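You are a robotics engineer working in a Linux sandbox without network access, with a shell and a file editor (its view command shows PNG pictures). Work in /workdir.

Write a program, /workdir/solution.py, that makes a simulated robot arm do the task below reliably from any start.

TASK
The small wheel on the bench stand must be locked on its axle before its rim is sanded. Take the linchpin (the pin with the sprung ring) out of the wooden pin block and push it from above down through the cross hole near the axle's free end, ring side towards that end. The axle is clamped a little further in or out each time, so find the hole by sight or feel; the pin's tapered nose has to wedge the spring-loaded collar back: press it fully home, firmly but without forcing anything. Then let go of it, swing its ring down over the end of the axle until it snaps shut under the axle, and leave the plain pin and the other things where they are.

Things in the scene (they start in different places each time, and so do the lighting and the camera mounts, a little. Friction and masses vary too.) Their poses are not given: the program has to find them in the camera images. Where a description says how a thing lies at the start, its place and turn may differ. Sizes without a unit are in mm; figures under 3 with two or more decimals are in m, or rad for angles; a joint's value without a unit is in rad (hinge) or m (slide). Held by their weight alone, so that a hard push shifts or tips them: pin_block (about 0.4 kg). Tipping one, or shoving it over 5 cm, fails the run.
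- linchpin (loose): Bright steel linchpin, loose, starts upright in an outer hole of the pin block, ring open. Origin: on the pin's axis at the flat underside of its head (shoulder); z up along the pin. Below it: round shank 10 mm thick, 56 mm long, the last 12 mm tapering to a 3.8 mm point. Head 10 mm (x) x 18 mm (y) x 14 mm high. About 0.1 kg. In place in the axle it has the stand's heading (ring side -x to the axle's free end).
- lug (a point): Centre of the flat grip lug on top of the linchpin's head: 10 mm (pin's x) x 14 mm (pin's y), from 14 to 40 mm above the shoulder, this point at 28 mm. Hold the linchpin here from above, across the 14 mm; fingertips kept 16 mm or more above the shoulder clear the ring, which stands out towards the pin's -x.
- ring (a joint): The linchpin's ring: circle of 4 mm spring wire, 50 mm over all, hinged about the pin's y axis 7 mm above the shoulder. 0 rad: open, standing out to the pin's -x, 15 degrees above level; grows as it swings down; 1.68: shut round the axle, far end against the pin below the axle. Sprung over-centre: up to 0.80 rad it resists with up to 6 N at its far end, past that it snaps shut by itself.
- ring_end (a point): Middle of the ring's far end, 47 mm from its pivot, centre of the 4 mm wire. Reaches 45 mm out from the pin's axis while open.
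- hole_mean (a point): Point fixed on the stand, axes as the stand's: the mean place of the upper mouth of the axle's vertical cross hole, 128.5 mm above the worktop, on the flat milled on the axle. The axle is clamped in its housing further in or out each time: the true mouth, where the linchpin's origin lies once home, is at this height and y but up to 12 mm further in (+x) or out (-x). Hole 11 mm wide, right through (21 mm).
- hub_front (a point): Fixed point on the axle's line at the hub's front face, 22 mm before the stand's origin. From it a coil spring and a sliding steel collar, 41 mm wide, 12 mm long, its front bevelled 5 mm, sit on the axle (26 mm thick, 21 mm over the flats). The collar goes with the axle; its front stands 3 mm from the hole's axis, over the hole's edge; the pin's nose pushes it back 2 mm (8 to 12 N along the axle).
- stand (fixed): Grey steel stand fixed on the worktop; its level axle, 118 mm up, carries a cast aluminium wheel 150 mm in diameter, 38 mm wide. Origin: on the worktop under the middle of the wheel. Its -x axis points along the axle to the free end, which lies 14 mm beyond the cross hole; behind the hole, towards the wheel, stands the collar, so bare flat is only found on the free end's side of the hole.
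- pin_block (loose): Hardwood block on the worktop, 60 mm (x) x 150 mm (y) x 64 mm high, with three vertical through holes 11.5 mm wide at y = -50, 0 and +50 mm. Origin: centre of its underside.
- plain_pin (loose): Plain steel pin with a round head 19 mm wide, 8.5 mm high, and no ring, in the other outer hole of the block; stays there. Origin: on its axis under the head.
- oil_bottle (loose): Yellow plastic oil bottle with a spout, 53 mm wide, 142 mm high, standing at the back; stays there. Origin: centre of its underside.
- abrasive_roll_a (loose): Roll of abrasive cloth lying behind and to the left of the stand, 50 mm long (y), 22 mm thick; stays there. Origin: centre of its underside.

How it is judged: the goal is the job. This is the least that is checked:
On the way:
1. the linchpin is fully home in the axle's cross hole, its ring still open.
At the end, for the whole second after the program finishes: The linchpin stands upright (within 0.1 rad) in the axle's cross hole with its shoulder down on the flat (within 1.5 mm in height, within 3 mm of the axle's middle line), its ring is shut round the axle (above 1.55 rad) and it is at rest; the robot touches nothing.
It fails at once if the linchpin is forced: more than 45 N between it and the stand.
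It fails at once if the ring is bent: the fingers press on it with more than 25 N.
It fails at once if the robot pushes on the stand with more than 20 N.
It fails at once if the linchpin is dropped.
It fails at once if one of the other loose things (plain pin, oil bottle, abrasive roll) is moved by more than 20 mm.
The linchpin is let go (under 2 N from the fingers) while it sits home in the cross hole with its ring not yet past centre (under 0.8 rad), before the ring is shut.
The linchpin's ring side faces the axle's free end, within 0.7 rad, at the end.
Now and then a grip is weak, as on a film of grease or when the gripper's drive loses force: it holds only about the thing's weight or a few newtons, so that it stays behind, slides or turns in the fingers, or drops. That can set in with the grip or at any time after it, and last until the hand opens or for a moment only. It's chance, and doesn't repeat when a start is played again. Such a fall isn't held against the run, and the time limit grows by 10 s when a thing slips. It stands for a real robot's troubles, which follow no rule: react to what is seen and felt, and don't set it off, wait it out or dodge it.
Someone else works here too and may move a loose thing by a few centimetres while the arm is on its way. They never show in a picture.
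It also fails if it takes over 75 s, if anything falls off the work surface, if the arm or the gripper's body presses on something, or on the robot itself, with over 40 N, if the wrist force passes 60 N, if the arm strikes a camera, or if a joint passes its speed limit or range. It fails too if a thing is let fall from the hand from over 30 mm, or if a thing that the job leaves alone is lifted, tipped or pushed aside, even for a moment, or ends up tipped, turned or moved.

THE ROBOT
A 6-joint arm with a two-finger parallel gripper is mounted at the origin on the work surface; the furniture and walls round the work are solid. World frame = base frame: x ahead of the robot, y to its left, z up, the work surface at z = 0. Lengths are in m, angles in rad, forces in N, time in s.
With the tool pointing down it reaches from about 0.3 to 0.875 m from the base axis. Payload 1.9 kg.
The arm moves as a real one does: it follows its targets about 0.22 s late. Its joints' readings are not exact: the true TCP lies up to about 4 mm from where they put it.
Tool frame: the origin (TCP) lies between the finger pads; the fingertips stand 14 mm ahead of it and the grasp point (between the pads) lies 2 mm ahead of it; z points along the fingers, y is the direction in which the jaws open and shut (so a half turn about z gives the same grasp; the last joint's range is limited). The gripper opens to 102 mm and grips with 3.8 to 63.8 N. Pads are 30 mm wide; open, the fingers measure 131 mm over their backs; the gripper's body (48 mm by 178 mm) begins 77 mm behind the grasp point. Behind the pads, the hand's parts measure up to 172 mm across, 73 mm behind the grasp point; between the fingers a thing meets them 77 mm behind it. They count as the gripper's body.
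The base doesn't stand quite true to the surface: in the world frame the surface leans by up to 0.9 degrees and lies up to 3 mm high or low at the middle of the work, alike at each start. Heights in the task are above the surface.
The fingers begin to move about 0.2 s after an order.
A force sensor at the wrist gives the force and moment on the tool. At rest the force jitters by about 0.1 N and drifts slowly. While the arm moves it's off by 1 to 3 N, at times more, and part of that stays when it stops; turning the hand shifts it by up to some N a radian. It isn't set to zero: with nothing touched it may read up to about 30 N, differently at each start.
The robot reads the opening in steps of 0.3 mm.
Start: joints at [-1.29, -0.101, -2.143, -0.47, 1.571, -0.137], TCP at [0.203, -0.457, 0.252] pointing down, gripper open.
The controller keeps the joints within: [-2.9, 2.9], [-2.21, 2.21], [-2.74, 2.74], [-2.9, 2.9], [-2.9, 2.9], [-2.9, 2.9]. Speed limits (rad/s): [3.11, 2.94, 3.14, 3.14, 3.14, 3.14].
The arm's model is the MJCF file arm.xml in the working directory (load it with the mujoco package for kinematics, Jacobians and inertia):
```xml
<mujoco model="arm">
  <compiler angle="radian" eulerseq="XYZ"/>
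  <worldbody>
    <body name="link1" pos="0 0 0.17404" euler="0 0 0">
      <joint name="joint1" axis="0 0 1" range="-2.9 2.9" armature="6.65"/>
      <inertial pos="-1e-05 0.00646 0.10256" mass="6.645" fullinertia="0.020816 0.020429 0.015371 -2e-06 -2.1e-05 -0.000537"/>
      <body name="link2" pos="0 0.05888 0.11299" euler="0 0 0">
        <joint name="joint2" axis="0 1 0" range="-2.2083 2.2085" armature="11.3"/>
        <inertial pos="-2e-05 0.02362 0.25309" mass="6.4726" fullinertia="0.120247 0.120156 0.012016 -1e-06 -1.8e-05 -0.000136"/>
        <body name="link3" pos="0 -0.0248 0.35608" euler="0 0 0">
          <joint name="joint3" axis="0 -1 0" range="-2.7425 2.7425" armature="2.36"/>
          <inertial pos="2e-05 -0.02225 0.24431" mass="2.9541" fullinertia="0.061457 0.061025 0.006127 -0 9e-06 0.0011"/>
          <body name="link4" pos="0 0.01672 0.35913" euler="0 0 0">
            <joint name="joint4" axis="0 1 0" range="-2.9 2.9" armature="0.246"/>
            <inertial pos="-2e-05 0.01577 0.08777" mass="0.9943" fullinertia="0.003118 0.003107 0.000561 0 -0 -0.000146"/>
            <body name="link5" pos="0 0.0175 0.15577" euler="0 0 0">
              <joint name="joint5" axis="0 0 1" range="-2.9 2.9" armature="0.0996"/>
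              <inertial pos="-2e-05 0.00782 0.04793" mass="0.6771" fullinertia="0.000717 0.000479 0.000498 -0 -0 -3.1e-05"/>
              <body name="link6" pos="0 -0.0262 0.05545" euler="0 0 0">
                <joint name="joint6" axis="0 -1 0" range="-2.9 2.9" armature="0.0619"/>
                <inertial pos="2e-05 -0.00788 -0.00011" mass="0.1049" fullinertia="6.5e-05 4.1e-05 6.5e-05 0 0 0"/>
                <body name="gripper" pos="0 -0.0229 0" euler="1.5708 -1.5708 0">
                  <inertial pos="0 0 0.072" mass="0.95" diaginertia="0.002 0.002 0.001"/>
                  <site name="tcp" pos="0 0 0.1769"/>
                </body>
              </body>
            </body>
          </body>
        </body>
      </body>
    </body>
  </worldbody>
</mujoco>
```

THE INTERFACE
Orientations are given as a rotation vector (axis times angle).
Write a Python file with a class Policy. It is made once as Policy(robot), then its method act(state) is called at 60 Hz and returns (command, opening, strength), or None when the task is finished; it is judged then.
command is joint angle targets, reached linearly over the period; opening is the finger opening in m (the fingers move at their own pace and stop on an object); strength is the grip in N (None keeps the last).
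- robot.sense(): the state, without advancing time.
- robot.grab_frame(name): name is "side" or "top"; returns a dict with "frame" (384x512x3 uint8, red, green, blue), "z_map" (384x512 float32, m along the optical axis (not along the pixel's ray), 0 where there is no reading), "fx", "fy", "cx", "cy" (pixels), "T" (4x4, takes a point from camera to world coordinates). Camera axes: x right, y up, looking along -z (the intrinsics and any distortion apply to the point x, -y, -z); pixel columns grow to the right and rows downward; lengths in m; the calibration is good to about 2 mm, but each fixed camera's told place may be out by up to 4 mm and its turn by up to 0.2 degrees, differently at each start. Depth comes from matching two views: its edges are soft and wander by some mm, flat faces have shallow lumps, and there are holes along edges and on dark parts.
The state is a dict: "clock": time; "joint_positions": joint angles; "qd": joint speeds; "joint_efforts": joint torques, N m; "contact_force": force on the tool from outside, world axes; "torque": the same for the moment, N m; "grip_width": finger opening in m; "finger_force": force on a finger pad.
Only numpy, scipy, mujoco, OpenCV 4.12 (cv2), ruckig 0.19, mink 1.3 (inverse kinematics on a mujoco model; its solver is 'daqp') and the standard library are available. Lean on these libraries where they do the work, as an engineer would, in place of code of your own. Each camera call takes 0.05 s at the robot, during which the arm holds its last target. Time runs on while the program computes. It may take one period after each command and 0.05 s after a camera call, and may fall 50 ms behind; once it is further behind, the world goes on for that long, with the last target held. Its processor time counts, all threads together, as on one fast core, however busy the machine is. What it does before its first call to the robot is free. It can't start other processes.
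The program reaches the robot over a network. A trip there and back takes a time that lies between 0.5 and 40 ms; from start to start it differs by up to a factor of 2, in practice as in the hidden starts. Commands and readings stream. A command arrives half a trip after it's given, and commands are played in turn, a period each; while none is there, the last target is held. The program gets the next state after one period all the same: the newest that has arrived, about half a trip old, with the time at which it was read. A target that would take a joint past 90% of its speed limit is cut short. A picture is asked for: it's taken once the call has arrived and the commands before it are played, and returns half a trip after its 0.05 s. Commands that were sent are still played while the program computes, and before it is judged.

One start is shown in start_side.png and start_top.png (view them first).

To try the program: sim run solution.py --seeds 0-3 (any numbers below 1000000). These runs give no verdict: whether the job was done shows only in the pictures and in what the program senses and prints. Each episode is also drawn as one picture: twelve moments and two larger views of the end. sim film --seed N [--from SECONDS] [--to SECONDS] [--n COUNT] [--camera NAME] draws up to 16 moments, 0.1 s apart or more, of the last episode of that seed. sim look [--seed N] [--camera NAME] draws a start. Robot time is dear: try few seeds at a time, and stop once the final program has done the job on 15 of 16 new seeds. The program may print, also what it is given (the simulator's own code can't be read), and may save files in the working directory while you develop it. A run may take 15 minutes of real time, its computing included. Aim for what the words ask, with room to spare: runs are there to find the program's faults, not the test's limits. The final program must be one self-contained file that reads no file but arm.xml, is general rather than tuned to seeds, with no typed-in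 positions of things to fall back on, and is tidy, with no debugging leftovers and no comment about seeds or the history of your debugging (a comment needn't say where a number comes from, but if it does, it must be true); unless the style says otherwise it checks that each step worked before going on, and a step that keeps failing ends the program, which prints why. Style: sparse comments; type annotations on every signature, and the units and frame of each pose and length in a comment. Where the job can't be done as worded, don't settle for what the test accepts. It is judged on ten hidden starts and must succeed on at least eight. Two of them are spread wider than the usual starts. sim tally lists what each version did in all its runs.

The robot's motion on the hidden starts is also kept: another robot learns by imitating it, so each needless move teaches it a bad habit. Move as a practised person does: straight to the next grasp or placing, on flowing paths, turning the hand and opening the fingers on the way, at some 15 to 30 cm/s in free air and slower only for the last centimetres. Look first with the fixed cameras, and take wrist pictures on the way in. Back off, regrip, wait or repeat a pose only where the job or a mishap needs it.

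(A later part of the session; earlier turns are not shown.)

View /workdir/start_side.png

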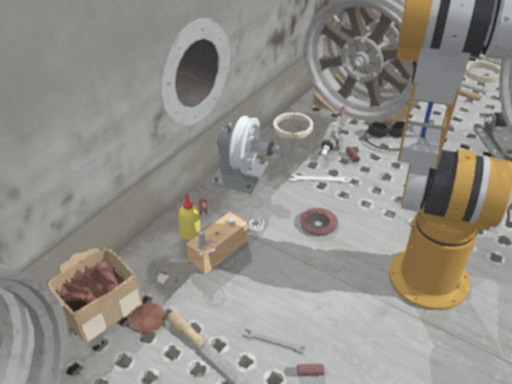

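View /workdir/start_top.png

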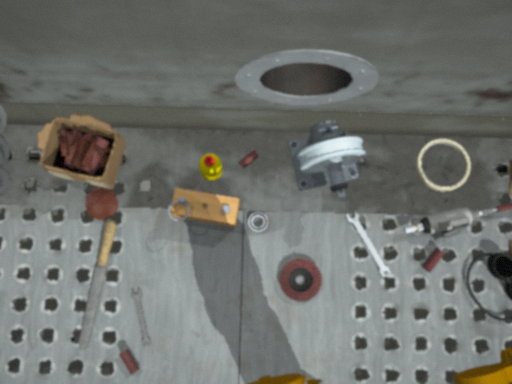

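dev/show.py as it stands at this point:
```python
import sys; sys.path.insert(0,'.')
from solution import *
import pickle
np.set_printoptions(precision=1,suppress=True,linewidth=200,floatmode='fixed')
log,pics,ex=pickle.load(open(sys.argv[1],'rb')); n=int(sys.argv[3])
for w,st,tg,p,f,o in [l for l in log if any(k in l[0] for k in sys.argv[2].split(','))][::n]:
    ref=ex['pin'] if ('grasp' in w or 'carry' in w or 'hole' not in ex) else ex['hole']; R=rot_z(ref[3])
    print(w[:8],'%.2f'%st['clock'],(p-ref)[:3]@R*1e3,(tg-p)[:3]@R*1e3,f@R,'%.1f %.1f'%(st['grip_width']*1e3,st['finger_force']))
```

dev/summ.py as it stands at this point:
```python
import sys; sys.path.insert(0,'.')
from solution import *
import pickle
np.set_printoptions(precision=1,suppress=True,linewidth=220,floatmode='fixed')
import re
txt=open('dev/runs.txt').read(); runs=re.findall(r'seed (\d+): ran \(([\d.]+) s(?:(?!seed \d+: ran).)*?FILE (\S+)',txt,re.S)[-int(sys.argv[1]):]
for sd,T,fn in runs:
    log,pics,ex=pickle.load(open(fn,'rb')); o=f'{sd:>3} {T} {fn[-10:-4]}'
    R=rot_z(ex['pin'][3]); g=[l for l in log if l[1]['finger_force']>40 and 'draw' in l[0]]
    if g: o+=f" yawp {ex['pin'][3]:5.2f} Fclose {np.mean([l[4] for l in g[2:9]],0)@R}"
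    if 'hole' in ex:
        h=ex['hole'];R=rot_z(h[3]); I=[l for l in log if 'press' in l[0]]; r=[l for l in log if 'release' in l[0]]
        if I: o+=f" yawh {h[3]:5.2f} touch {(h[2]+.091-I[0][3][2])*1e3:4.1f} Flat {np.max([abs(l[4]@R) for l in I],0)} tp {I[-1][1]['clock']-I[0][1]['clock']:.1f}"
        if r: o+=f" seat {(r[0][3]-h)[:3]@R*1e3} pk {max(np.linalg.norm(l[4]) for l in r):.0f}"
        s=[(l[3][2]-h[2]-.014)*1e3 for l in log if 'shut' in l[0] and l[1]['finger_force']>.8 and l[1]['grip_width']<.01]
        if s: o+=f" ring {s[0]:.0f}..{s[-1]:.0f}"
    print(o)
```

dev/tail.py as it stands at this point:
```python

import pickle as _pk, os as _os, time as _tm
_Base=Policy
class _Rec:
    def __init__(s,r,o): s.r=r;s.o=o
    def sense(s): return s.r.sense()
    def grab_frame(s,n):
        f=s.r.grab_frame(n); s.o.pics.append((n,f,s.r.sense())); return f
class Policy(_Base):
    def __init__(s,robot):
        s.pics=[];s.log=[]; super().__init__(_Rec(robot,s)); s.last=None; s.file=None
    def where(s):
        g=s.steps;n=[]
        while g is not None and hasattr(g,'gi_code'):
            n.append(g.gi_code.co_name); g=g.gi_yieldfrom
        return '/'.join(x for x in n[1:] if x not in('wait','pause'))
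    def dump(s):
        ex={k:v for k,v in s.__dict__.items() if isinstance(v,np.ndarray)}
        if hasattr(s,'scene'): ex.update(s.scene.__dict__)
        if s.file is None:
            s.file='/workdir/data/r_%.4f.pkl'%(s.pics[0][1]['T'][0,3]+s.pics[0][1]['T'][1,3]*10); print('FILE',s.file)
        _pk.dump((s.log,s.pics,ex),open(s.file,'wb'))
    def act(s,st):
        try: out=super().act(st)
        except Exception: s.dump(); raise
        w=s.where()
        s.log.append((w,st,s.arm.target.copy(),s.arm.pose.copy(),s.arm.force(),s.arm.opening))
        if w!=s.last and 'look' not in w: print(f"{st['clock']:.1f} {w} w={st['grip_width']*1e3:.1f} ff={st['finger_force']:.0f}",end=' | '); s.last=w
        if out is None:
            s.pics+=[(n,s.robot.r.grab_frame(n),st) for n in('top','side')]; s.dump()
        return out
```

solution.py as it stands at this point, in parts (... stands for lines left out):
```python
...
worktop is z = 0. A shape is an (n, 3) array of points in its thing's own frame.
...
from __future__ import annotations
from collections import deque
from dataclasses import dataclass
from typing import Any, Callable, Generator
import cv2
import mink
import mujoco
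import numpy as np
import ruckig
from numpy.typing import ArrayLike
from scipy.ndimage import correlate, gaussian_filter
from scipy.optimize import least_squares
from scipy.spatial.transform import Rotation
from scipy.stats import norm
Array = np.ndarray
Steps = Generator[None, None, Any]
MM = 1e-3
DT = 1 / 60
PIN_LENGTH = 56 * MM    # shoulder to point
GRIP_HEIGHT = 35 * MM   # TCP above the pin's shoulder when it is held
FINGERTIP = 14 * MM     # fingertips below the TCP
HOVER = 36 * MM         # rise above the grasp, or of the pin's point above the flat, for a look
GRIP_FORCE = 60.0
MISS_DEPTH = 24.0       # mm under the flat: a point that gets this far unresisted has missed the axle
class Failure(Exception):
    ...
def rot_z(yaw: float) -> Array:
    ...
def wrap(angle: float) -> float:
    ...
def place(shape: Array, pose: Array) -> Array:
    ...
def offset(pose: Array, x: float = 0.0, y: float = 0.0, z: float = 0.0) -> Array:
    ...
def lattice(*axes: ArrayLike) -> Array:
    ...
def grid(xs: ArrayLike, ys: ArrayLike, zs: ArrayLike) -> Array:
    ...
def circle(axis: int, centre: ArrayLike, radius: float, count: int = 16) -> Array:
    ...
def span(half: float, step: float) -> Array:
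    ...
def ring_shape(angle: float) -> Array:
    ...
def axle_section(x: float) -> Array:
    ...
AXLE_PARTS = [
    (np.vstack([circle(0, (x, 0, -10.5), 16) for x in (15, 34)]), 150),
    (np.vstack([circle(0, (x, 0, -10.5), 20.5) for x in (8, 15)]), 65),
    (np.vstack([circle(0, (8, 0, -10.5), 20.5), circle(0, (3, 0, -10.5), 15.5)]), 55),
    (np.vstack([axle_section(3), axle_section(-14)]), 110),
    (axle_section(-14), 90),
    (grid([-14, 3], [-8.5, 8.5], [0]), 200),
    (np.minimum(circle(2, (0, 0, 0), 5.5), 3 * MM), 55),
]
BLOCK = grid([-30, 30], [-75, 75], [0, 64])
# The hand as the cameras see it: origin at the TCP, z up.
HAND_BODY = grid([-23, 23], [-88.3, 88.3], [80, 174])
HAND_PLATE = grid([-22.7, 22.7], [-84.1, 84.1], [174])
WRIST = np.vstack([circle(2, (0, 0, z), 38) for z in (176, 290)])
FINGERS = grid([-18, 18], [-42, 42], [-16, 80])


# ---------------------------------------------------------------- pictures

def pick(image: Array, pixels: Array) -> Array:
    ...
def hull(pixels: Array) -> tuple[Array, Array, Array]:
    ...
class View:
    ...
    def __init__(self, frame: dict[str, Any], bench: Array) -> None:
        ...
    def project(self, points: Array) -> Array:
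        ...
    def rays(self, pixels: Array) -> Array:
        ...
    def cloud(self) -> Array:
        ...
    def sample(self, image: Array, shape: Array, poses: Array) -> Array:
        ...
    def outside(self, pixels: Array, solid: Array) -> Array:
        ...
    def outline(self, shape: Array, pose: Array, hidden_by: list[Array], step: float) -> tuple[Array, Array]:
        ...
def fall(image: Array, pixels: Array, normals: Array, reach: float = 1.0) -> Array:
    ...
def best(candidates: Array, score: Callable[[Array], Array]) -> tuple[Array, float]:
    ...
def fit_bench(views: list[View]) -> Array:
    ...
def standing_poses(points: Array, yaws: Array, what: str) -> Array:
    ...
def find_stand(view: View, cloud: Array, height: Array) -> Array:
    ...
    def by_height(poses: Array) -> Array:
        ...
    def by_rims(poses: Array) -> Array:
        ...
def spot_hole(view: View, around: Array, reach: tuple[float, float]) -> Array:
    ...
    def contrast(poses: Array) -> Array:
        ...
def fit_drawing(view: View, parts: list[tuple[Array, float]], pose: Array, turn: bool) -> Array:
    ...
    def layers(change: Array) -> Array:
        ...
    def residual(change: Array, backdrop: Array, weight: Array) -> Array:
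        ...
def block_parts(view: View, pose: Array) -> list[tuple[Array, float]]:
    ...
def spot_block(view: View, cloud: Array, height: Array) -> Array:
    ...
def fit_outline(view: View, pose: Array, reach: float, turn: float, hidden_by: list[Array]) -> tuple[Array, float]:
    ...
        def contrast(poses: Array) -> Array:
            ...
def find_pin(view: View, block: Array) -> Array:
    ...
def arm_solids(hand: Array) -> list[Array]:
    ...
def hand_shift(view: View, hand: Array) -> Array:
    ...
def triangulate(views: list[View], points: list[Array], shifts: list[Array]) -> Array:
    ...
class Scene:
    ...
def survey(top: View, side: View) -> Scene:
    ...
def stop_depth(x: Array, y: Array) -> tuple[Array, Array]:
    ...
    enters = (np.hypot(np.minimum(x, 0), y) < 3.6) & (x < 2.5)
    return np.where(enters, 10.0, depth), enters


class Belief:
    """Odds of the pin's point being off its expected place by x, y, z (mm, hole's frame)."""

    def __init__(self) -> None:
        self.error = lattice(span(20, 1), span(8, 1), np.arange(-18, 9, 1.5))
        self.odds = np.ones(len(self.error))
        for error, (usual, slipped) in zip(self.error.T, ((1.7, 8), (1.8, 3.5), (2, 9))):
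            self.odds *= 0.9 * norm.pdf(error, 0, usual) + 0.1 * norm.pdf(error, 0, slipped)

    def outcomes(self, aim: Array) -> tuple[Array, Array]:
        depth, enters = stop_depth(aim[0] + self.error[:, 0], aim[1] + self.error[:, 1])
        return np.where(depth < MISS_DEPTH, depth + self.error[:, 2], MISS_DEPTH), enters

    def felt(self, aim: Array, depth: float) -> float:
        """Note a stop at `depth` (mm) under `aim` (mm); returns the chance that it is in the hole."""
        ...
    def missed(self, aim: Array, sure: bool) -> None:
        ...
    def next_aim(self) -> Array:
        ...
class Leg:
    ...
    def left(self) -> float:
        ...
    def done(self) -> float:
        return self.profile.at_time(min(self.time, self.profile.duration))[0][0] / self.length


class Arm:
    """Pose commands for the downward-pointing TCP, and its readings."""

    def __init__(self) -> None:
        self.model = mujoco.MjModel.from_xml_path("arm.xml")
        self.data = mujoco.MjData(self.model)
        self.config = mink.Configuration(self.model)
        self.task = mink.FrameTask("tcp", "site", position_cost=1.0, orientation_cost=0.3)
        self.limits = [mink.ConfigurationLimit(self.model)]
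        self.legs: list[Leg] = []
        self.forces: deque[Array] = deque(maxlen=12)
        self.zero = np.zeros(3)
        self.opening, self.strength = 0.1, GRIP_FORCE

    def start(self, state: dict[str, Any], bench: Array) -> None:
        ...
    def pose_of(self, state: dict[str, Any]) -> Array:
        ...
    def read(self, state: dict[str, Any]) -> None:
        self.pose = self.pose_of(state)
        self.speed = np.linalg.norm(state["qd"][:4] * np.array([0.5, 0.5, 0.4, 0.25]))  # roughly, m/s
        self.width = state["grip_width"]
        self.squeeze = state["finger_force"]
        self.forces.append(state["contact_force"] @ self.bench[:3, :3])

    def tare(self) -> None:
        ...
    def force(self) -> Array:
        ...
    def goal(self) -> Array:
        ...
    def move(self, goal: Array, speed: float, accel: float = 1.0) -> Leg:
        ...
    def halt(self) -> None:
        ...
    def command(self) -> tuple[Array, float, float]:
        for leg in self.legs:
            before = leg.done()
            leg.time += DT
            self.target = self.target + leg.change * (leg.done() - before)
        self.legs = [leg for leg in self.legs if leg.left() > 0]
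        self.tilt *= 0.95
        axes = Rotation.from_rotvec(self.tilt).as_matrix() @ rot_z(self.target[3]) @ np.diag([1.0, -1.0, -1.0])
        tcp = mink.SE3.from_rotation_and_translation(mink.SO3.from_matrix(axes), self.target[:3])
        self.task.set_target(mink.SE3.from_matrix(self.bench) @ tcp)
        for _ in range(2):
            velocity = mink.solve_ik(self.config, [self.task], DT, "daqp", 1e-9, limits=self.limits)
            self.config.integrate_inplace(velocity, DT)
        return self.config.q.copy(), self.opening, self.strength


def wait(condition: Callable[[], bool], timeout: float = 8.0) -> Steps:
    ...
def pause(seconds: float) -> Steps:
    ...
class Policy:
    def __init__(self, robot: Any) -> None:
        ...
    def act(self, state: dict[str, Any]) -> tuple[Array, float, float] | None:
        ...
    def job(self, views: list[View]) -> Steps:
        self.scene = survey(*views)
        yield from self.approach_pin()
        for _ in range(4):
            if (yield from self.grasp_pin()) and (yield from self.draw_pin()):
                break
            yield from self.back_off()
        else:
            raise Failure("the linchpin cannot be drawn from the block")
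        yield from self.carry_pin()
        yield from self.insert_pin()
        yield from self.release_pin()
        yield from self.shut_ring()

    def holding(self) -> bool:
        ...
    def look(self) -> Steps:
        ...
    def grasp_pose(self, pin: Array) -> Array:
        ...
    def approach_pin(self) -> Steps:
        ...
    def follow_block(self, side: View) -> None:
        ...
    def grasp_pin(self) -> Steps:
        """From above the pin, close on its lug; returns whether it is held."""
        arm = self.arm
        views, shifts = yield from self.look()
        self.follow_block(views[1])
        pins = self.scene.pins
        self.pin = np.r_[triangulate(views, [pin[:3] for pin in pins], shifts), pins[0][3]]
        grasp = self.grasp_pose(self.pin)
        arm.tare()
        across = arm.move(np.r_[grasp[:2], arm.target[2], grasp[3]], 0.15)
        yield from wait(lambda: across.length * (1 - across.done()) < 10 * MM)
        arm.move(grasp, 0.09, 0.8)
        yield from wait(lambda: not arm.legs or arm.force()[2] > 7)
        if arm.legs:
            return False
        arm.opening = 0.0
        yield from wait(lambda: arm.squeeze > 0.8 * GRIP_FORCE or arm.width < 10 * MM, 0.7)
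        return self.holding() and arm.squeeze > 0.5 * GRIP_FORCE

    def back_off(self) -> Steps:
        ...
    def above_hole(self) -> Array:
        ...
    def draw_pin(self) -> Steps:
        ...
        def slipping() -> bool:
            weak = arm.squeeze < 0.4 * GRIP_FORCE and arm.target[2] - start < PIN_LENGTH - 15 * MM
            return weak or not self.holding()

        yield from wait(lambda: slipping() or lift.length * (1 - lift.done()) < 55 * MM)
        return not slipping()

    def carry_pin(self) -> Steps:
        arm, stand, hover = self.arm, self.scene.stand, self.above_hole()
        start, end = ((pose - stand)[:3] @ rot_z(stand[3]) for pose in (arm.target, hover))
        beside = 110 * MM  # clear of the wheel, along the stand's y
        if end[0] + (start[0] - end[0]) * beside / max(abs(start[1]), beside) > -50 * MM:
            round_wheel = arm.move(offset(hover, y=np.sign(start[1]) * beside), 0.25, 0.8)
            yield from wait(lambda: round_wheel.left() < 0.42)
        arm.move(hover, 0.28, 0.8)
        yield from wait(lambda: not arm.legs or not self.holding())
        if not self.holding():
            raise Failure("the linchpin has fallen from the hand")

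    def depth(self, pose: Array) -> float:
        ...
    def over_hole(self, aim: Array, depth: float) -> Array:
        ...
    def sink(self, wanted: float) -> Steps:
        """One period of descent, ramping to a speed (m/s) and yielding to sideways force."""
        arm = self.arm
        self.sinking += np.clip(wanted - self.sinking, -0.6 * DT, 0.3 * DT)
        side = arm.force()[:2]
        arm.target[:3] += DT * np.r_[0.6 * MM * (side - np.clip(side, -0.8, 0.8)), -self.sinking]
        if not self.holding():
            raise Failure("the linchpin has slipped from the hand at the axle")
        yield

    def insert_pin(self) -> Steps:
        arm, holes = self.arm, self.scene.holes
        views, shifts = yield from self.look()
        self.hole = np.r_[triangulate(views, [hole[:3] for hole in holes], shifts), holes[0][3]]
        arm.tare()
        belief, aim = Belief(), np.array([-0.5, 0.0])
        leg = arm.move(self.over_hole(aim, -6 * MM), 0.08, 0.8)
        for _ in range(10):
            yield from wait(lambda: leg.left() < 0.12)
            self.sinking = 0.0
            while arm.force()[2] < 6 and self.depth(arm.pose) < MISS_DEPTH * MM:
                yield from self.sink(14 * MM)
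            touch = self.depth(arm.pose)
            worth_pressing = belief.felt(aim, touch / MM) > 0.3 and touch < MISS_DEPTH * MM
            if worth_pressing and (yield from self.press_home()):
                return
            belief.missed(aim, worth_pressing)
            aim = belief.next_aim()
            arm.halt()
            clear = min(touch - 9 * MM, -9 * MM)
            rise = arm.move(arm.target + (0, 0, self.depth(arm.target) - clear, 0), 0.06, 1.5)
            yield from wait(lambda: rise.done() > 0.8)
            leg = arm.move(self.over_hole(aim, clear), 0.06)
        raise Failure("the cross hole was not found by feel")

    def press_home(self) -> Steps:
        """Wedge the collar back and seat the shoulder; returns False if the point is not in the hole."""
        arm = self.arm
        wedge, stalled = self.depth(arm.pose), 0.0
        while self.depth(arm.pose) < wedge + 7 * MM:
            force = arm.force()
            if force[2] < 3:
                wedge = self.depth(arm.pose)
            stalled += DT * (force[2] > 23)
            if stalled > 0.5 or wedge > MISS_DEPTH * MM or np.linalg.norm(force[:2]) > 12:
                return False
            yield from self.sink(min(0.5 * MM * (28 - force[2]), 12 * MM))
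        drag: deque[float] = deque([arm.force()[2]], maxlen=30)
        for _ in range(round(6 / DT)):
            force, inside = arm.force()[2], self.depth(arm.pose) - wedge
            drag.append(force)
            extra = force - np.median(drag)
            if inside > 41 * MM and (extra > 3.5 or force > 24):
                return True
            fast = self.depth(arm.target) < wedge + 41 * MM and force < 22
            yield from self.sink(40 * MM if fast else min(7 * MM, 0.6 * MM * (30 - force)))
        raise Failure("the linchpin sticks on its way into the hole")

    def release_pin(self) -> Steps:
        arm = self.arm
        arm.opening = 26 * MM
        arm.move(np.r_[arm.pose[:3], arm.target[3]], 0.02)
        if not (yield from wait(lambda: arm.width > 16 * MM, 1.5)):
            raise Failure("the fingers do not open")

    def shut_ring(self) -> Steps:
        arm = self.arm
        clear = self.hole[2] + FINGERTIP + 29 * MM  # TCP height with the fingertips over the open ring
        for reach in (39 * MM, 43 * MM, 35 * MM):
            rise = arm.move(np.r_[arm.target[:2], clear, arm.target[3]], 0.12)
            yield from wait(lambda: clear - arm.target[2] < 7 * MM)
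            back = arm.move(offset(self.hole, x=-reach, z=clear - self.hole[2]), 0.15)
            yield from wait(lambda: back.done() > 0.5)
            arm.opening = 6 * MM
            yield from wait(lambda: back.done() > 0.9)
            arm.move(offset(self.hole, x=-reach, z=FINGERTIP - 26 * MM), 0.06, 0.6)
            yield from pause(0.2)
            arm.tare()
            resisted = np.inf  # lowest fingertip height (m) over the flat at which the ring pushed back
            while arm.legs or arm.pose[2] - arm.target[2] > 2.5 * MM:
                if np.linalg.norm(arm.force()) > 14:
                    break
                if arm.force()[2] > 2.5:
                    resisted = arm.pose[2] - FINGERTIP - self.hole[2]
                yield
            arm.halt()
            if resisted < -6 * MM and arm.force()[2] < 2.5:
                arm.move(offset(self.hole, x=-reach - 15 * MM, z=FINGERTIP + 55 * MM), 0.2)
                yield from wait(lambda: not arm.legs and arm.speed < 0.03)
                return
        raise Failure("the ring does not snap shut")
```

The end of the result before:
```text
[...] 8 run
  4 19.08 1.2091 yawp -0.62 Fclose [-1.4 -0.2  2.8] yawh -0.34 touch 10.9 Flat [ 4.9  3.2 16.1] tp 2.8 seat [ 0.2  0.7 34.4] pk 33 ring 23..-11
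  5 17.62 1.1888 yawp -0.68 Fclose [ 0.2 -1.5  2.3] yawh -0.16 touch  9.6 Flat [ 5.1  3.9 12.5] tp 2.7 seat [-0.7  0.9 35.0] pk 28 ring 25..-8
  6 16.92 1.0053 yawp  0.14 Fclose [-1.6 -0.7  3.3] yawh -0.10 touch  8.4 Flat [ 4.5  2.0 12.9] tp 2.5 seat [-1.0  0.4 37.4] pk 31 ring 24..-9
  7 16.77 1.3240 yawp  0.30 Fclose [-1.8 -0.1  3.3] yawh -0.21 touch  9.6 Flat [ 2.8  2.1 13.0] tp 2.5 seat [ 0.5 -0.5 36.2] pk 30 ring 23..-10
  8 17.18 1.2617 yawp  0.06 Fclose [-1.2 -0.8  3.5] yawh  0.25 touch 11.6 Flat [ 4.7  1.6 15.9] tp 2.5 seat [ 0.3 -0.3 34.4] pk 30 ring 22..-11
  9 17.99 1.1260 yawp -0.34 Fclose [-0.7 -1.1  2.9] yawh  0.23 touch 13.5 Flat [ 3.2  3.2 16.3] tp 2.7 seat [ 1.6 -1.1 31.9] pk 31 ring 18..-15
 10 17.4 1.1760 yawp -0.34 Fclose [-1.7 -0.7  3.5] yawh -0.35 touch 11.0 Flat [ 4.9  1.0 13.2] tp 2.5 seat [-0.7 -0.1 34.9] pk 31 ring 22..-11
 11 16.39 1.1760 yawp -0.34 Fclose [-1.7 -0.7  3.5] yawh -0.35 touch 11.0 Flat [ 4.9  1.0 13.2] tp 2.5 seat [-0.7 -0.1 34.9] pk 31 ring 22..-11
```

```bash
cd /workdir; sed -i "s|r_%.4f.pkl'%(s.pics\[0\]\[1\]\['T'\]\[0,3\]+s.pics\[0\]\[1\]\['T'\]\[1,3\]\*10)|r_%06d.pkl'%(int(_tm.time_ns()//1000+s.pics[0][1]['T'][0,3]*1e9+abs(s.log[0][1]['contact_force'][0])*1e7)%1000000)|" dev/tail.py; grep -n "r_%" dev/tail.py; python dev/show.py data/r_1.2091.pkl press,release 3 | tail -32; python dev/show.py data/r_1.2091.pkl draw,back 3 | head -24;  sim film --seed 10 --from 11.5 --to 17.4 --n 12 --camera side
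```

View /workdir/pics/film_25_10.png

```text
21:            s.file='/workdir/data/r_%06d.pkl'%(int(_tm.time_ns()//1000+s.pics[0][1]['T'][0,3]*1e9+abs(s.log[0][1]['contact_force'][0])*1e7)%1000000); print('FILE',s.file)
insert_p 13.39 [ 0.3  0.8 53.9] [ -2.7   0.5 -12.3] [-2.9  0.9 13.0] 13.6 59.9
insert_p 13.44 [ 0.2  0.8 51.9] [ -2.7   0.5 -12.2] [-1.2  1.1 12.2] 13.6 59.9
insert_p 13.49 [ 0.2  0.8 49.9] [ -2.7   0.5 -11.8] [-1.1  0.5 12.4] 13.6 59.9
insert_p 13.54 [ 0.2  0.8 48.0] [ -2.7   0.5 -10.2] [-1.2  0.3 12.5] 13.6 59.9
insert_p 13.59 [ 0.2  0.8 46.0] [-2.6  0.6 -8.6] [-1.3  0.5 12.3] 13.6 59.9
insert_p 13.64 [ 0.1  0.8 44.3] [-2.6  0.6 -7.2] [-1.1  0.8 12.4] 13.6 59.9
insert_p 13.69 [ 0.1  0.8 42.9] [-2.6  0.6 -6.2] [-1.1  0.6 13.0] 13.6 59.9
insert_p 13.74 [ 0.1  0.8 41.9] [-2.6  0.6 -5.5] [-0.7  0.2 12.8] 13.6 59.9
insert_p 13.79 [ 0.1  0.8 41.1] [-2.6  0.6 -5.1] [-0.8 -0.2 12.5] 13.6 59.9
insert_p 13.84 [ 0.1  0.8 40.6] [-2.6  0.6 -4.9] [-0.5 -0.1 12.6] 13.6 59.9
insert_p 13.89 [ 0.1  0.7 40.1] [-2.6  0.6 -4.8] [-0.6  0.1 12.5] 13.6 59.9
insert_p 13.94 [ 0.1  0.7 39.7] [-2.6  0.6 -4.7] [-0.9  0.0 12.6] 13.6 59.9
insert_p 13.99 [ 0.1  0.7 39.3] [-2.6  0.6 -4.6] [-1.2  0.3 13.0] 13.6 59.9
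insert_p 14.04 [ 0.1  0.7 38.8] [-2.6  0.6 -4.6] [-1.1  0.4 12.6] 13.6 59.9
insert_p 14.09 [ 0.1  0.7 38.5] [-2.6  0.6 -4.5] [-1.0  0.3 12.7] 13.6 59.9
insert_p 14.14 [ 0.1  0.7 38.1] [-2.6  0.6 -4.5] [-1.3  0.3 12.7] 13.6 59.9
insert_p 14.19 [ 0.1  0.7 37.7] [-2.6  0.6 -4.5] [-1.2  0.2 12.9] 13.6 59.9
insert_p 14.24 [ 0.1  0.7 37.4] [-2.6  0.6 -4.5] [-1.5 -0.1 12.9] 13.6 59.9
insert_p 14.29 [ 0.1  0.7 37.0] [-2.6  0.6 -4.5] [-1.6 -0.1 12.6] 13.6 59.9
insert_p 14.34 [ 0.1  0.7 36.7] [-2.6  0.6 -4.5] [-1.7 -0.1 12.5] 13.6 59.9
insert_p 14.39 [ 0.0  0.7 36.3] [-2.6  0.6 -4.5] [-1.7 -0.1 12.8] 13.6 59.9
insert_p 14.44 [ 0.0  0.7 36.0] [-2.7  0.6 -4.5] [-1.2 -0.2 13.0] 13.6 59.9
insert_p 14.49 [ 0.0  0.7 35.6] [-2.7  0.6 -4.5] [-1.5 -0.4 13.3] 13.6 59.9
insert_p 14.54 [ 0.0  0.7 35.3] [-2.7  0.6 -4.5] [-1.4 -0.2 13.2] 13.6 59.9
insert_p 14.59 [ 0.0  0.7 34.9] [-2.7  0.6 -4.5] [-1.4 -0.2 13.1] 13.6 59.9
insert_p 14.64 [ 0.0  0.7 34.6] [-2.7  0.6 -4.5] [-1.4 -0.0 13.2] 13.6 59.9
insert_p 14.69 [ 0.1  0.7 34.4] [-2.8  0.6 -4.7] [-3.2 -0.2 16.1] 13.6 59.9
release_ 14.74 [ 0.3  0.7 34.3] [-2.9  0.5 -4.5] [-7.5 -0.6 20.9] 13.6 59.9
release_ 14.79 [ 0.4  0.7 34.3] [-2.6  0.5 -3.7] [-10.5  -1.0  25.1] 13.6 59.9
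release_ 14.84 [ 0.5  0.7 34.2] [-2.1  0.3 -2.8] [-13.1  -1.0  28.3] 13.6 59.9
release_ 14.89 [ 0.5  0.7 34.2] [-1.6  0.2 -2.0] [-14.2  -1.1  29.5] 13.6 59.9
release_ 14.94 [ 0.1  0.7 33.6] [-0.7  0.2 -0.5] [-4.8 -0.1 12.1] 15.6 0.0
draw_pin 5.06 [-120.4  242.5  -27.8] [-0.3 -0.2 -1.2] [0.2 0.5 0.3] 13.6 60.0
draw_pin 5.11 [-120.3  242.5  -27.9] [-0.4 -0.3 -0.8] [-1.2  0.6  1.6] 13.6 60.0
draw_pin 5.16 [-120.3  242.5  -27.9] [-0.4 -0.3  0.4] [-1.5 -0.0  3.4] 13.6 60.0
draw_pin 5.21 [-120.3  242.6  -28.0] [-0.5 -0.3  3.2] [-2.0 -0.5  5.0] 13.6 60.0
draw_pin 5.26 [-120.3  242.5  -28.0] [-0.4 -0.2  7.8] [-0.5 -0.5  2.2] 13.8 25.3
back_off 5.31 [-120.5  242.3  -28.0] [-0.2 -0.1  7.8] [0.6 0.3 0.7] 13.8 9.4
back_off 5.36 [-121.1  241.9  -27.6] [0.4 0.3 7.3] [-0.2  0.1 -0.8] 13.8 8.3
back_off 5.41 [-121.3  241.8  -26.0] [0.6 0.5 5.8] [-0.4  0.1 -0.8] 13.8 8.1
back_off 5.46 [-121.2  241.8  -24.0] [0.5 0.4 3.8] [-0.3 -0.4 -0.5] 13.8 8.1
back_off 5.51 [-121.0  242.0  -22.3] [0.3 0.3 2.1] [ 0.3 -0.2 -0.1] 16.1 0.0
draw_pin 7.35 [-120.2  242.3  -28.2] [-0.2 -0.3 -0.9] [-0.2  0.2  0.8] 13.6 59.9
draw_pin 7.40 [-120.2  242.4  -28.3] [-0.3 -0.4 -0.0] [-1.3 -0.1  2.5] 13.6 59.9
draw_pin 7.45 [-120.1  242.4  -28.3] [-0.3 -0.4  2.2] [-2.2 -0.8  4.3] 13.6 59.9
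draw_pin 7.50 [-120.1  242.4  -28.3] [-0.3 -0.4  6.1] [-2.4 -0.9  4.9] 13.6 59.9
draw_pin 7.55 [-120.2  242.3  -28.2] [-0.2 -0.3 11.7] [-1.6 -0.2  2.8] 13.6 59.9
draw_pin 7.60 [-120.7  241.9  -28.0] [ 0.3  0.1 19.0] [ 0.2  0.5 -0.6] 13.6 59.9
draw_pin 7.65 [-121.4  241.4  -26.9] [ 1.0  0.6 27.0] [ 0.8  1.5 -3.0] 13.6 59.9
draw_pin 7.70 [-122.0  241.0  -24.0] [ 1.6  1.0 34.5] [ 1.0  1.8 -3.2] 13.6 59.9
draw_pin 7.75 [-122.1  240.9  -19.2] [ 1.6  1.1 40.6] [ 0.8  1.1 -3.1] 13.6 59.9
draw_pin 7.80 [-121.8  241.0  -12.5] [ 1.4  1.0 45.0] [ 0.9  0.4 -2.2] 13.6 59.9
draw_pin 7.85 [-121.5  241.1   -4.5] [ 1.1  0.9 47.9] [ 0.5  0.1 -2.1] 13.6 59.9
draw_pin 7.90 [-121.1  241.3    4.7] [ 0.7  0.7 49.7] [ 1.4  1.3 -1.0] 13.6 59.9
draw_pin 7.95 [-120.7  241.5   14.7] [ 0.3  0.5 50.7] [-0.7  1.9 -1.7] 13.6 59.9
draw_pin 8.00 [-120.4  241.6   25.2] [-0.1  0.4 51.2] [-0.9  1.4 -1.6] 13.6 59.9
picture: /workdir/pics/part_0_10.png
```

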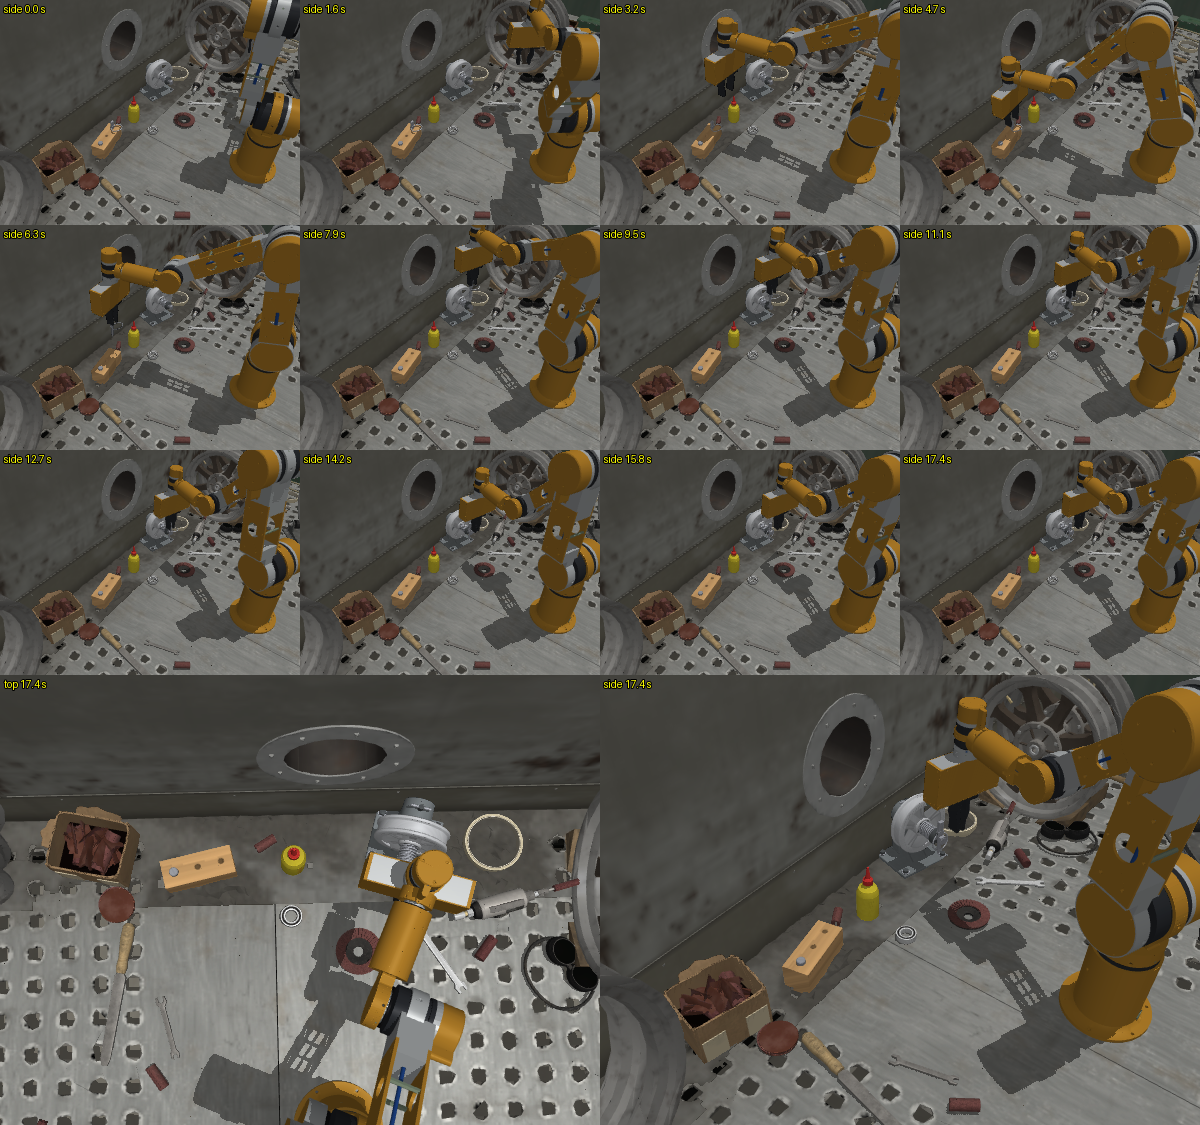

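```bash
cd /workdir; sim film --seed 10 --from 12.4 --to 16.4 --n 4 --camera side; python - <<'E'
import cv2,numpy as np
out=[]
for s in range(4,12):
    im=cv2.imread(f'pics/film_25_{s}.png'); out.append(cv2.resize(im[740:900,860:1020],(480,480),interpolation=cv2.INTER_CUBIC))
cv2.imwrite('pics/t.png',np.vstack([np.hstack(out[:4]),np.hstack(out[4:])]))
E
```

View /workdir/pics/t.png

```text
picture: /workdir/pics/part_1_10.png
```

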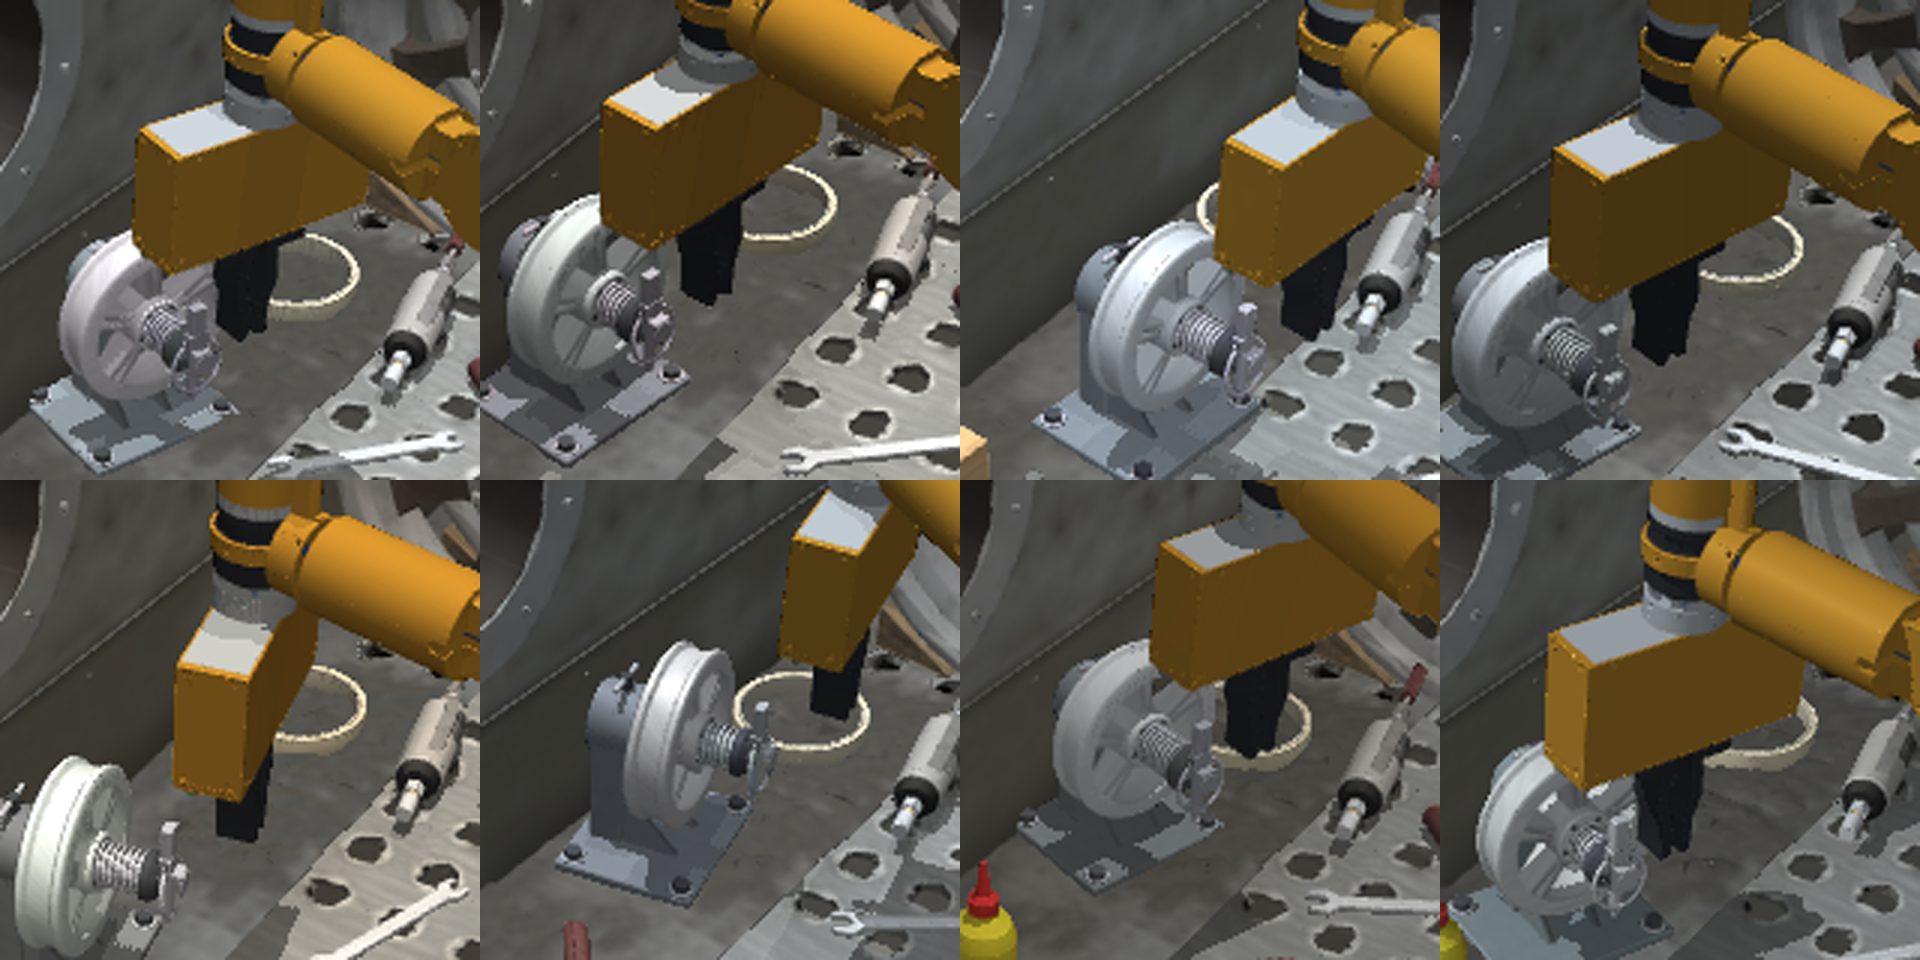

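```bash
cd /workdir; cp solution.py dev/v2.py; python - <<'E'
s=open('solution.py').read()
def sub(a,b):
    global s
    assert s.count(a)==1,(s.count(a),a); s=s.replace(a,b)
def between(a,b,new):
    global s
    i=s.index(a); j=s.index(b,i) if b else len(s); s=s[:i]+new+s[j:]
sub('[80, 174])','[81.5, 175.5])'); sub('84.1], [174])','84.1], [175.5])')
between('    def __init__(self) -> None:\n        self.error','    def outcomes','''    def __init__(self, slip_chance: float) -> None:
        self.error = lattice(span(20, 1), span(8, 1), np.arange(-18, 11, 1.5))
        self.odds = np.ones(len(self.error))
        for error, usual, slipped, chance in zip(self.error.T, (1.7, 1.5, 2), (8, 3.5, 9),
                                                 (slip_chance, 0.1, slip_chance)):
            self.odds *= (1 - chance) * norm.pdf(error, 0, usual) + chance * norm.pdf(error, 0, slipped)

''')
between('''        for _ in range(4):
            if (yield from self.grasp_pin())''','        yield from self.insert_pin()','''        for _ in range(4):
            if (yield from self.grasp_pin()) and (yield from self.draw_pin()) and (yield from self.carry_pin()):
                break
            yield from self.back_off()
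        else:
            raise Failure("the linchpin cannot be taken from the block")
''')
sub('''        self.width = state["grip_width"]
        self.squeeze = state["finger_force"]
''','''        self.width = state["grip_width"]
        self.squeeze = state["finger_force"]
        self.weakest = min(self.weakest, self.squeeze)
''')
sub('''        self.opening, self.strength = 0.1, GRIP_FORCE
''','''        self.opening = 0.1
        self.weakest = 0.0  # least finger force since the last grasp
''')
sub('self.opening, self.strength\n','self.opening, GRIP_FORCE\n')
sub('''        return self.holding() and arm.squeeze > 0.5 * GRIP_FORCE
''','''        arm.weakest = arm.squeeze
        return self.holding() and arm.squeeze > 0.5 * GRIP_FORCE
''')
sub('''    def carry_pin(self) -> Steps:
''','''    def carry_pin(self) -> Steps:
        """Take the pin to the axle; returns False if it fell back over its hole in the block."""
''')
sub('round_wheel.left() < 0.42)','round_wheel.left() < 0.42 or not self.holding())')
sub('''        if not self.holding():
            raise Failure("the linchpin has fallen from the hand")
''','''        if not self.holding() and np.linalg.norm((arm.pose - self.pin)[:2]) > 20 * MM:
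            raise Failure("the linchpin has fallen onto the bench")
        return self.holding()
''')
sub('''        belief, aim = Belief(), np.array([-0.5, 0.0])
        leg = arm.move(self.over_hole(aim, -6 * MM), 0.08, 0.8)
''','''        slipped = arm.weakest < 0.4 * GRIP_FORCE
        belief, aim = Belief(0.5 if slipped else 0.1), np.array([-0.5, 0.0])
        leg = arm.move(self.over_hole(aim, (-20 if slipped else -7) * MM), 0.08, 0.8)
''')
sub('''            yield from wait(lambda: leg.left() < 0.12)
''','''            yield from wait(lambda: leg.left() < 0.12 or arm.force()[2] > 6)
            if leg.left() >= 0.12:
                arm.halt()
''')
between('    def press_home','    def shut_ring','''    def press_home(self) -> Steps:
        """Wedge the collar back and seat the shoulder; returns False if the point is not in the hole."""
        arm = self.arm
        wedge, stalled = self.depth(arm.pose), 0.0  # depth (m) at which the collar first resists
        while self.depth(arm.pose) < wedge + 7 * MM:
            force = arm.force()
            if force[2] < 3:
                wedge = self.depth(arm.pose)
            stalled += DT * (force[2] > 23)
            if stalled > 0.5 or wedge > MISS_DEPTH * MM or np.linalg.norm(force[:2]) > 12:
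                return False
            yield from self.sink(min(0.5 * MM * (28 - force[2]), 12 * MM))
        drags = [arm.force()[2]]
        for _ in range(round(8 / DT)):
            force, drag = arm.force()[2], np.percentile(drags, 70)
            if self.depth(arm.pose) < wedge + 40 * MM:
                drags.append(force)
            elif force > max(drag, 6) + 2.5 and (yield from self.seated(max(drag, 6))):
                return True
            fast = self.depth(arm.target) < wedge + 43 * MM and force < 22
            yield from self.sink(40 * MM if fast else min(5 * MM, 0.6 * MM * (30 - force)))
        raise Failure("the linchpin sticks on its way into the hole")

    def seated(self, drag: float) -> Steps:
        """Hold the press for a moment; a seated pin bears clearly more than its sliding drag (N)."""
        arm = self.arm
        arm.target[2] += 0.12 * self.sinking
        self.sinking = 0.0
        yield from pause(0.25)
        return arm.force()[2] > drag + 4.5

    def release_pin(self) -> Steps:
        arm = self.arm
        arm.move(np.r_[arm.pose[:3], arm.target[3]], 0.04, 3.0)
        yield from pause(0.05)
        arm.opening = 24 * MM
        if not (yield from wait(lambda: arm.width > 16 * MM and arm.squeeze < 1, 1.5)):
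            raise Failure("the fingers do not let go")

''')
sub('resisted < -6 * MM','resisted < -5 * MM')
open('solution.py','w').write(s)
E
cat > dev/fault.py <<'E'

_Log=Policy
class Policy(_Log):
    def approach_pin(s):
        if 'moved' in FAULT:
            sc=s.scene; ch=np.array([-.025,.03,0,.15]); lever=(sc.pins[1]-sc.outline)[:3]; s.true=sc.pins[0].copy()
            sc.pins=[p+ch+np.r_[rot_z(ch[3])@lever-lever,0] for p in sc.pins]; sc.outline=sc.outline+ch
        if 'off' in FAULT: s.scene.holes=[offset(h,*OFF) for h in s.scene.holes]
        yield from super().approach_pin()
    def carry_pin(s):
        if 'moved' in FAULT: print('follow err',(s.scene.pins[0]-s.true)*1e3)
        return (yield from super().carry_pin())
    def act(s,st):
        out=super().act(st); w=s.log[-1][0]
        if out and 'weak' in FAULT and ('insert' in w or 'carry' in w): out=(out[0],out[1],3.8)
        if out and 'late' in FAULT and 'press' in w and s.depth(s.arm.pose)>.04: out=(out[0],out[1],3.8)
        return out
E
cat > dev/gof.sh <<'E'
#!/bin/bash
cd /workdir; (cat solution.py dev/tail.py; echo "FAULT='$2'; OFF=($3)"; cat dev/fault.py) > dev/faulty.py; sim run dev/faulty.py --seeds $1 | tee -a dev/runs.txt
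E
chmod +x dev/gof.sh; dev/gof.sh 12 moved,weak 0,0; dev/gof.sh 13 moved,late 0,0; dev/gof.sh 14 off -.007,0; dev/gof.sh 15 off .001,.006;  python dev/summ.py 4
```

```text
seed 12: ran (18.61 s, 0.33 s of it while the program computed)
  peaks (forces smoothed over 0.04 s; joint_speed as a share of its limit): {'wrist_N': 16.19, 'joint_speed': 0.27}
  printed:
    0.1 approach_pin/approach_pin w=101.9 ff=0 | 4.1 grasp_pin w=39.9 ff=0 | 5.6 draw_pin w=13.6 ff=60 | follow err [ 0.32911354 -0.12420071  0.          7.5       ]
    6.4 carry_pin/carry_pin w=13.6 ff=60 | 7.7 insert_pin w=14.1 ff=4 | 8.3 insert_pin/sink w=14.1 ff=4 | 10.6 insert_pin/press_home/sink w=14.1 ff=4 | 13.9 insert_pin/press_home/seated w=14.1 ff=8 | 14.1 release_pin w=14.1 ff=8 | 14.4 shut_ring w=18.2 ff=0 | 17.2  w=5.9 ff=0 | FILE /workdir/data/r_872375.pkl
seed 12 drawn, picture: /workdir/pics/film_26_12.png
1 run
seed 13: ran (20.62 s, 0.31 s of it while the program computed)
  peaks (forces smoothed over 0.04 s; joint_speed as a share of its limit): {'wrist_N': 14.08, 'joint_speed': 0.3}
  printed:
    0.1 approach_pin/approach_pin w=101.9 ff=0 | 4.0 grasp_pin w=39.9 ff=0 | 5.5 draw_pin w=13.6 ff=60 | follow err [-1.33550862  1.62512696  0.         -7.5       ]
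    6.2 carry_pin/carry_pin w=13.6 ff=60 | 7.8 insert_pin w=13.6 ff=60 | 8.5 insert_pin/sink w=13.6 ff=60 | 10.1 insert_pin/press_home/sink w=13.6 ff=60 | 12.9 insert_pin/press_home/seated w=14.1 ff=7 | 13.2 release_pin w=14.1 ff=7 | 13.5 shut_ring w=18.2 ff=0 | Stopped: the ring does not snap shut.
    19.2  w=5.9 ff=0 | FILE /workdir/data/r_955656.pkl
seed 13 drawn, picture: /workdir/pics/film_27_13.png
1 run
seed 14: ran (19.37 s, 0.3 s of it while the program computed)
  peaks (forces smoothed over 0.04 s; joint_speed as a share of its limit): {'wrist_N': 20.73, 'joint_speed': 0.25}
  printed:
    0.1 approach_pin/approach_pin w=101.9 ff=0 | 3.9 grasp_pin w=39.9 ff=0 | 5.1 draw_pin w=13.6 ff=60 | 5.9 carry_pin/carry_pin w=13.6 ff=60 | 7.9 insert_pin w=13.6 ff=60 | 8.7 insert_pin/sink w=13.6 ff=60 | 9.3 insert_pin w=13.6 ff=60 | 9.9 insert_pin/sink w=13.6 ff=60 | 11.5 insert_pin/press_home/sink w=13.6 ff=60 | 13.6 insert_pin/press_home/seated w=13.6 ff=60 | 13.8 insert_pin/press_home/sink w=13.6 ff=60 | 14.8 insert_pin/press_home/seated w=13.6 ff=60 | 15.0 release_pin w=13.6 ff=60 | 15.3 shut_ring w=17.9 ff=0 | 17.9  w=5.9 ff=0 | FILE /workdir/data/r_196218.pkl
seed 14 drawn, picture: /workdir/pics/film_28_14.png
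1 run
seed 15: ran (21.25 s, 0.32 s of it while the program computed)
  peaks (forces smoothed over 0.04 s; joint_speed as a share of its limit): {'wrist_N': 21.63, 'joint_speed': 0.24}
  printed:
    0.1 approach_pin/approach_pin w=101.9 ff=0 | 4.1 grasp_pin w=39.9 ff=0 | 5.2 draw_pin w=13.6 ff=60 | 5.9 carry_pin/carry_pin w=13.3 ff=60 | 7.5 insert_pin w=13.3 ff=60 | 8.2 insert_pin/sink w=13.3 ff=60 | 9.0 insert_pin w=13.3 ff=60 | 9.3 insert_pin/sink w=13.3 ff=60 | 10.2 insert_pin w=13.3 ff=60 | 10.8 insert_pin/sink w=13.3 ff=60 | 11.0 insert_pin w=13.3 ff=60 | 11.6 insert_pin/sink w=13.3 ff=60 | 13.8 insert_pin/press_home/sink w=13.3 ff=60 | 15.7 insert_pin/press_home/seated w=13.3 ff=60 | 15.9 insert_pin/press_home/sink w=13.3 ff=60 | 16.7 insert_pin/press_home/seated w=13.3 ff=60 | 16.9 release_pin w=13.3 ff=60 | 17.2 shut_ring w=17.9 ff=0 | 19.8  w=5.9 ff=0 | FILE /workdir/data/r_132270.pkl
seed 15 drawn, picture: /workdir/pics/film_29_15.png
1 run
 12 18.61 872375 yawp -0.27 Fclose [-1.0 -1.3  2.8] yawh -0.27 touch  8.2 Flat [ 3.7  1.2 16.9] tp 3.5 seat [ 1.2  0.2 32.8] pk 17 ring 27..-7
 13 20.62 955656 yawp -0.17 Fclose [-0.6 -0.5  2.2] yawh -0.17 touch 11.5 Flat [ 5.9  4.2 14.9] tp 3.1 seat [-1.3  0.8 33.3] pk 15 ring 27..-6
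 14 19.37 196218 yawp -0.02 Fclose [-1.0  0.1  2.6] yawh  0.30 touch  7.4 Flat [ 5.3  5.5 20.6] tp 3.5 seat [ 9.1  1.2 38.0] pk 22 ring 23..-10
 15 21.25 132270 yawp  0.42 Fclose [-0.8 -0.1  2.5] yawh -0.41 touch  9.4 Flat [ 8.9  2.0 21.4] tp 3.2 seat [ 0.2 -5.4 36.1] pk 19 ring 20..-11
```

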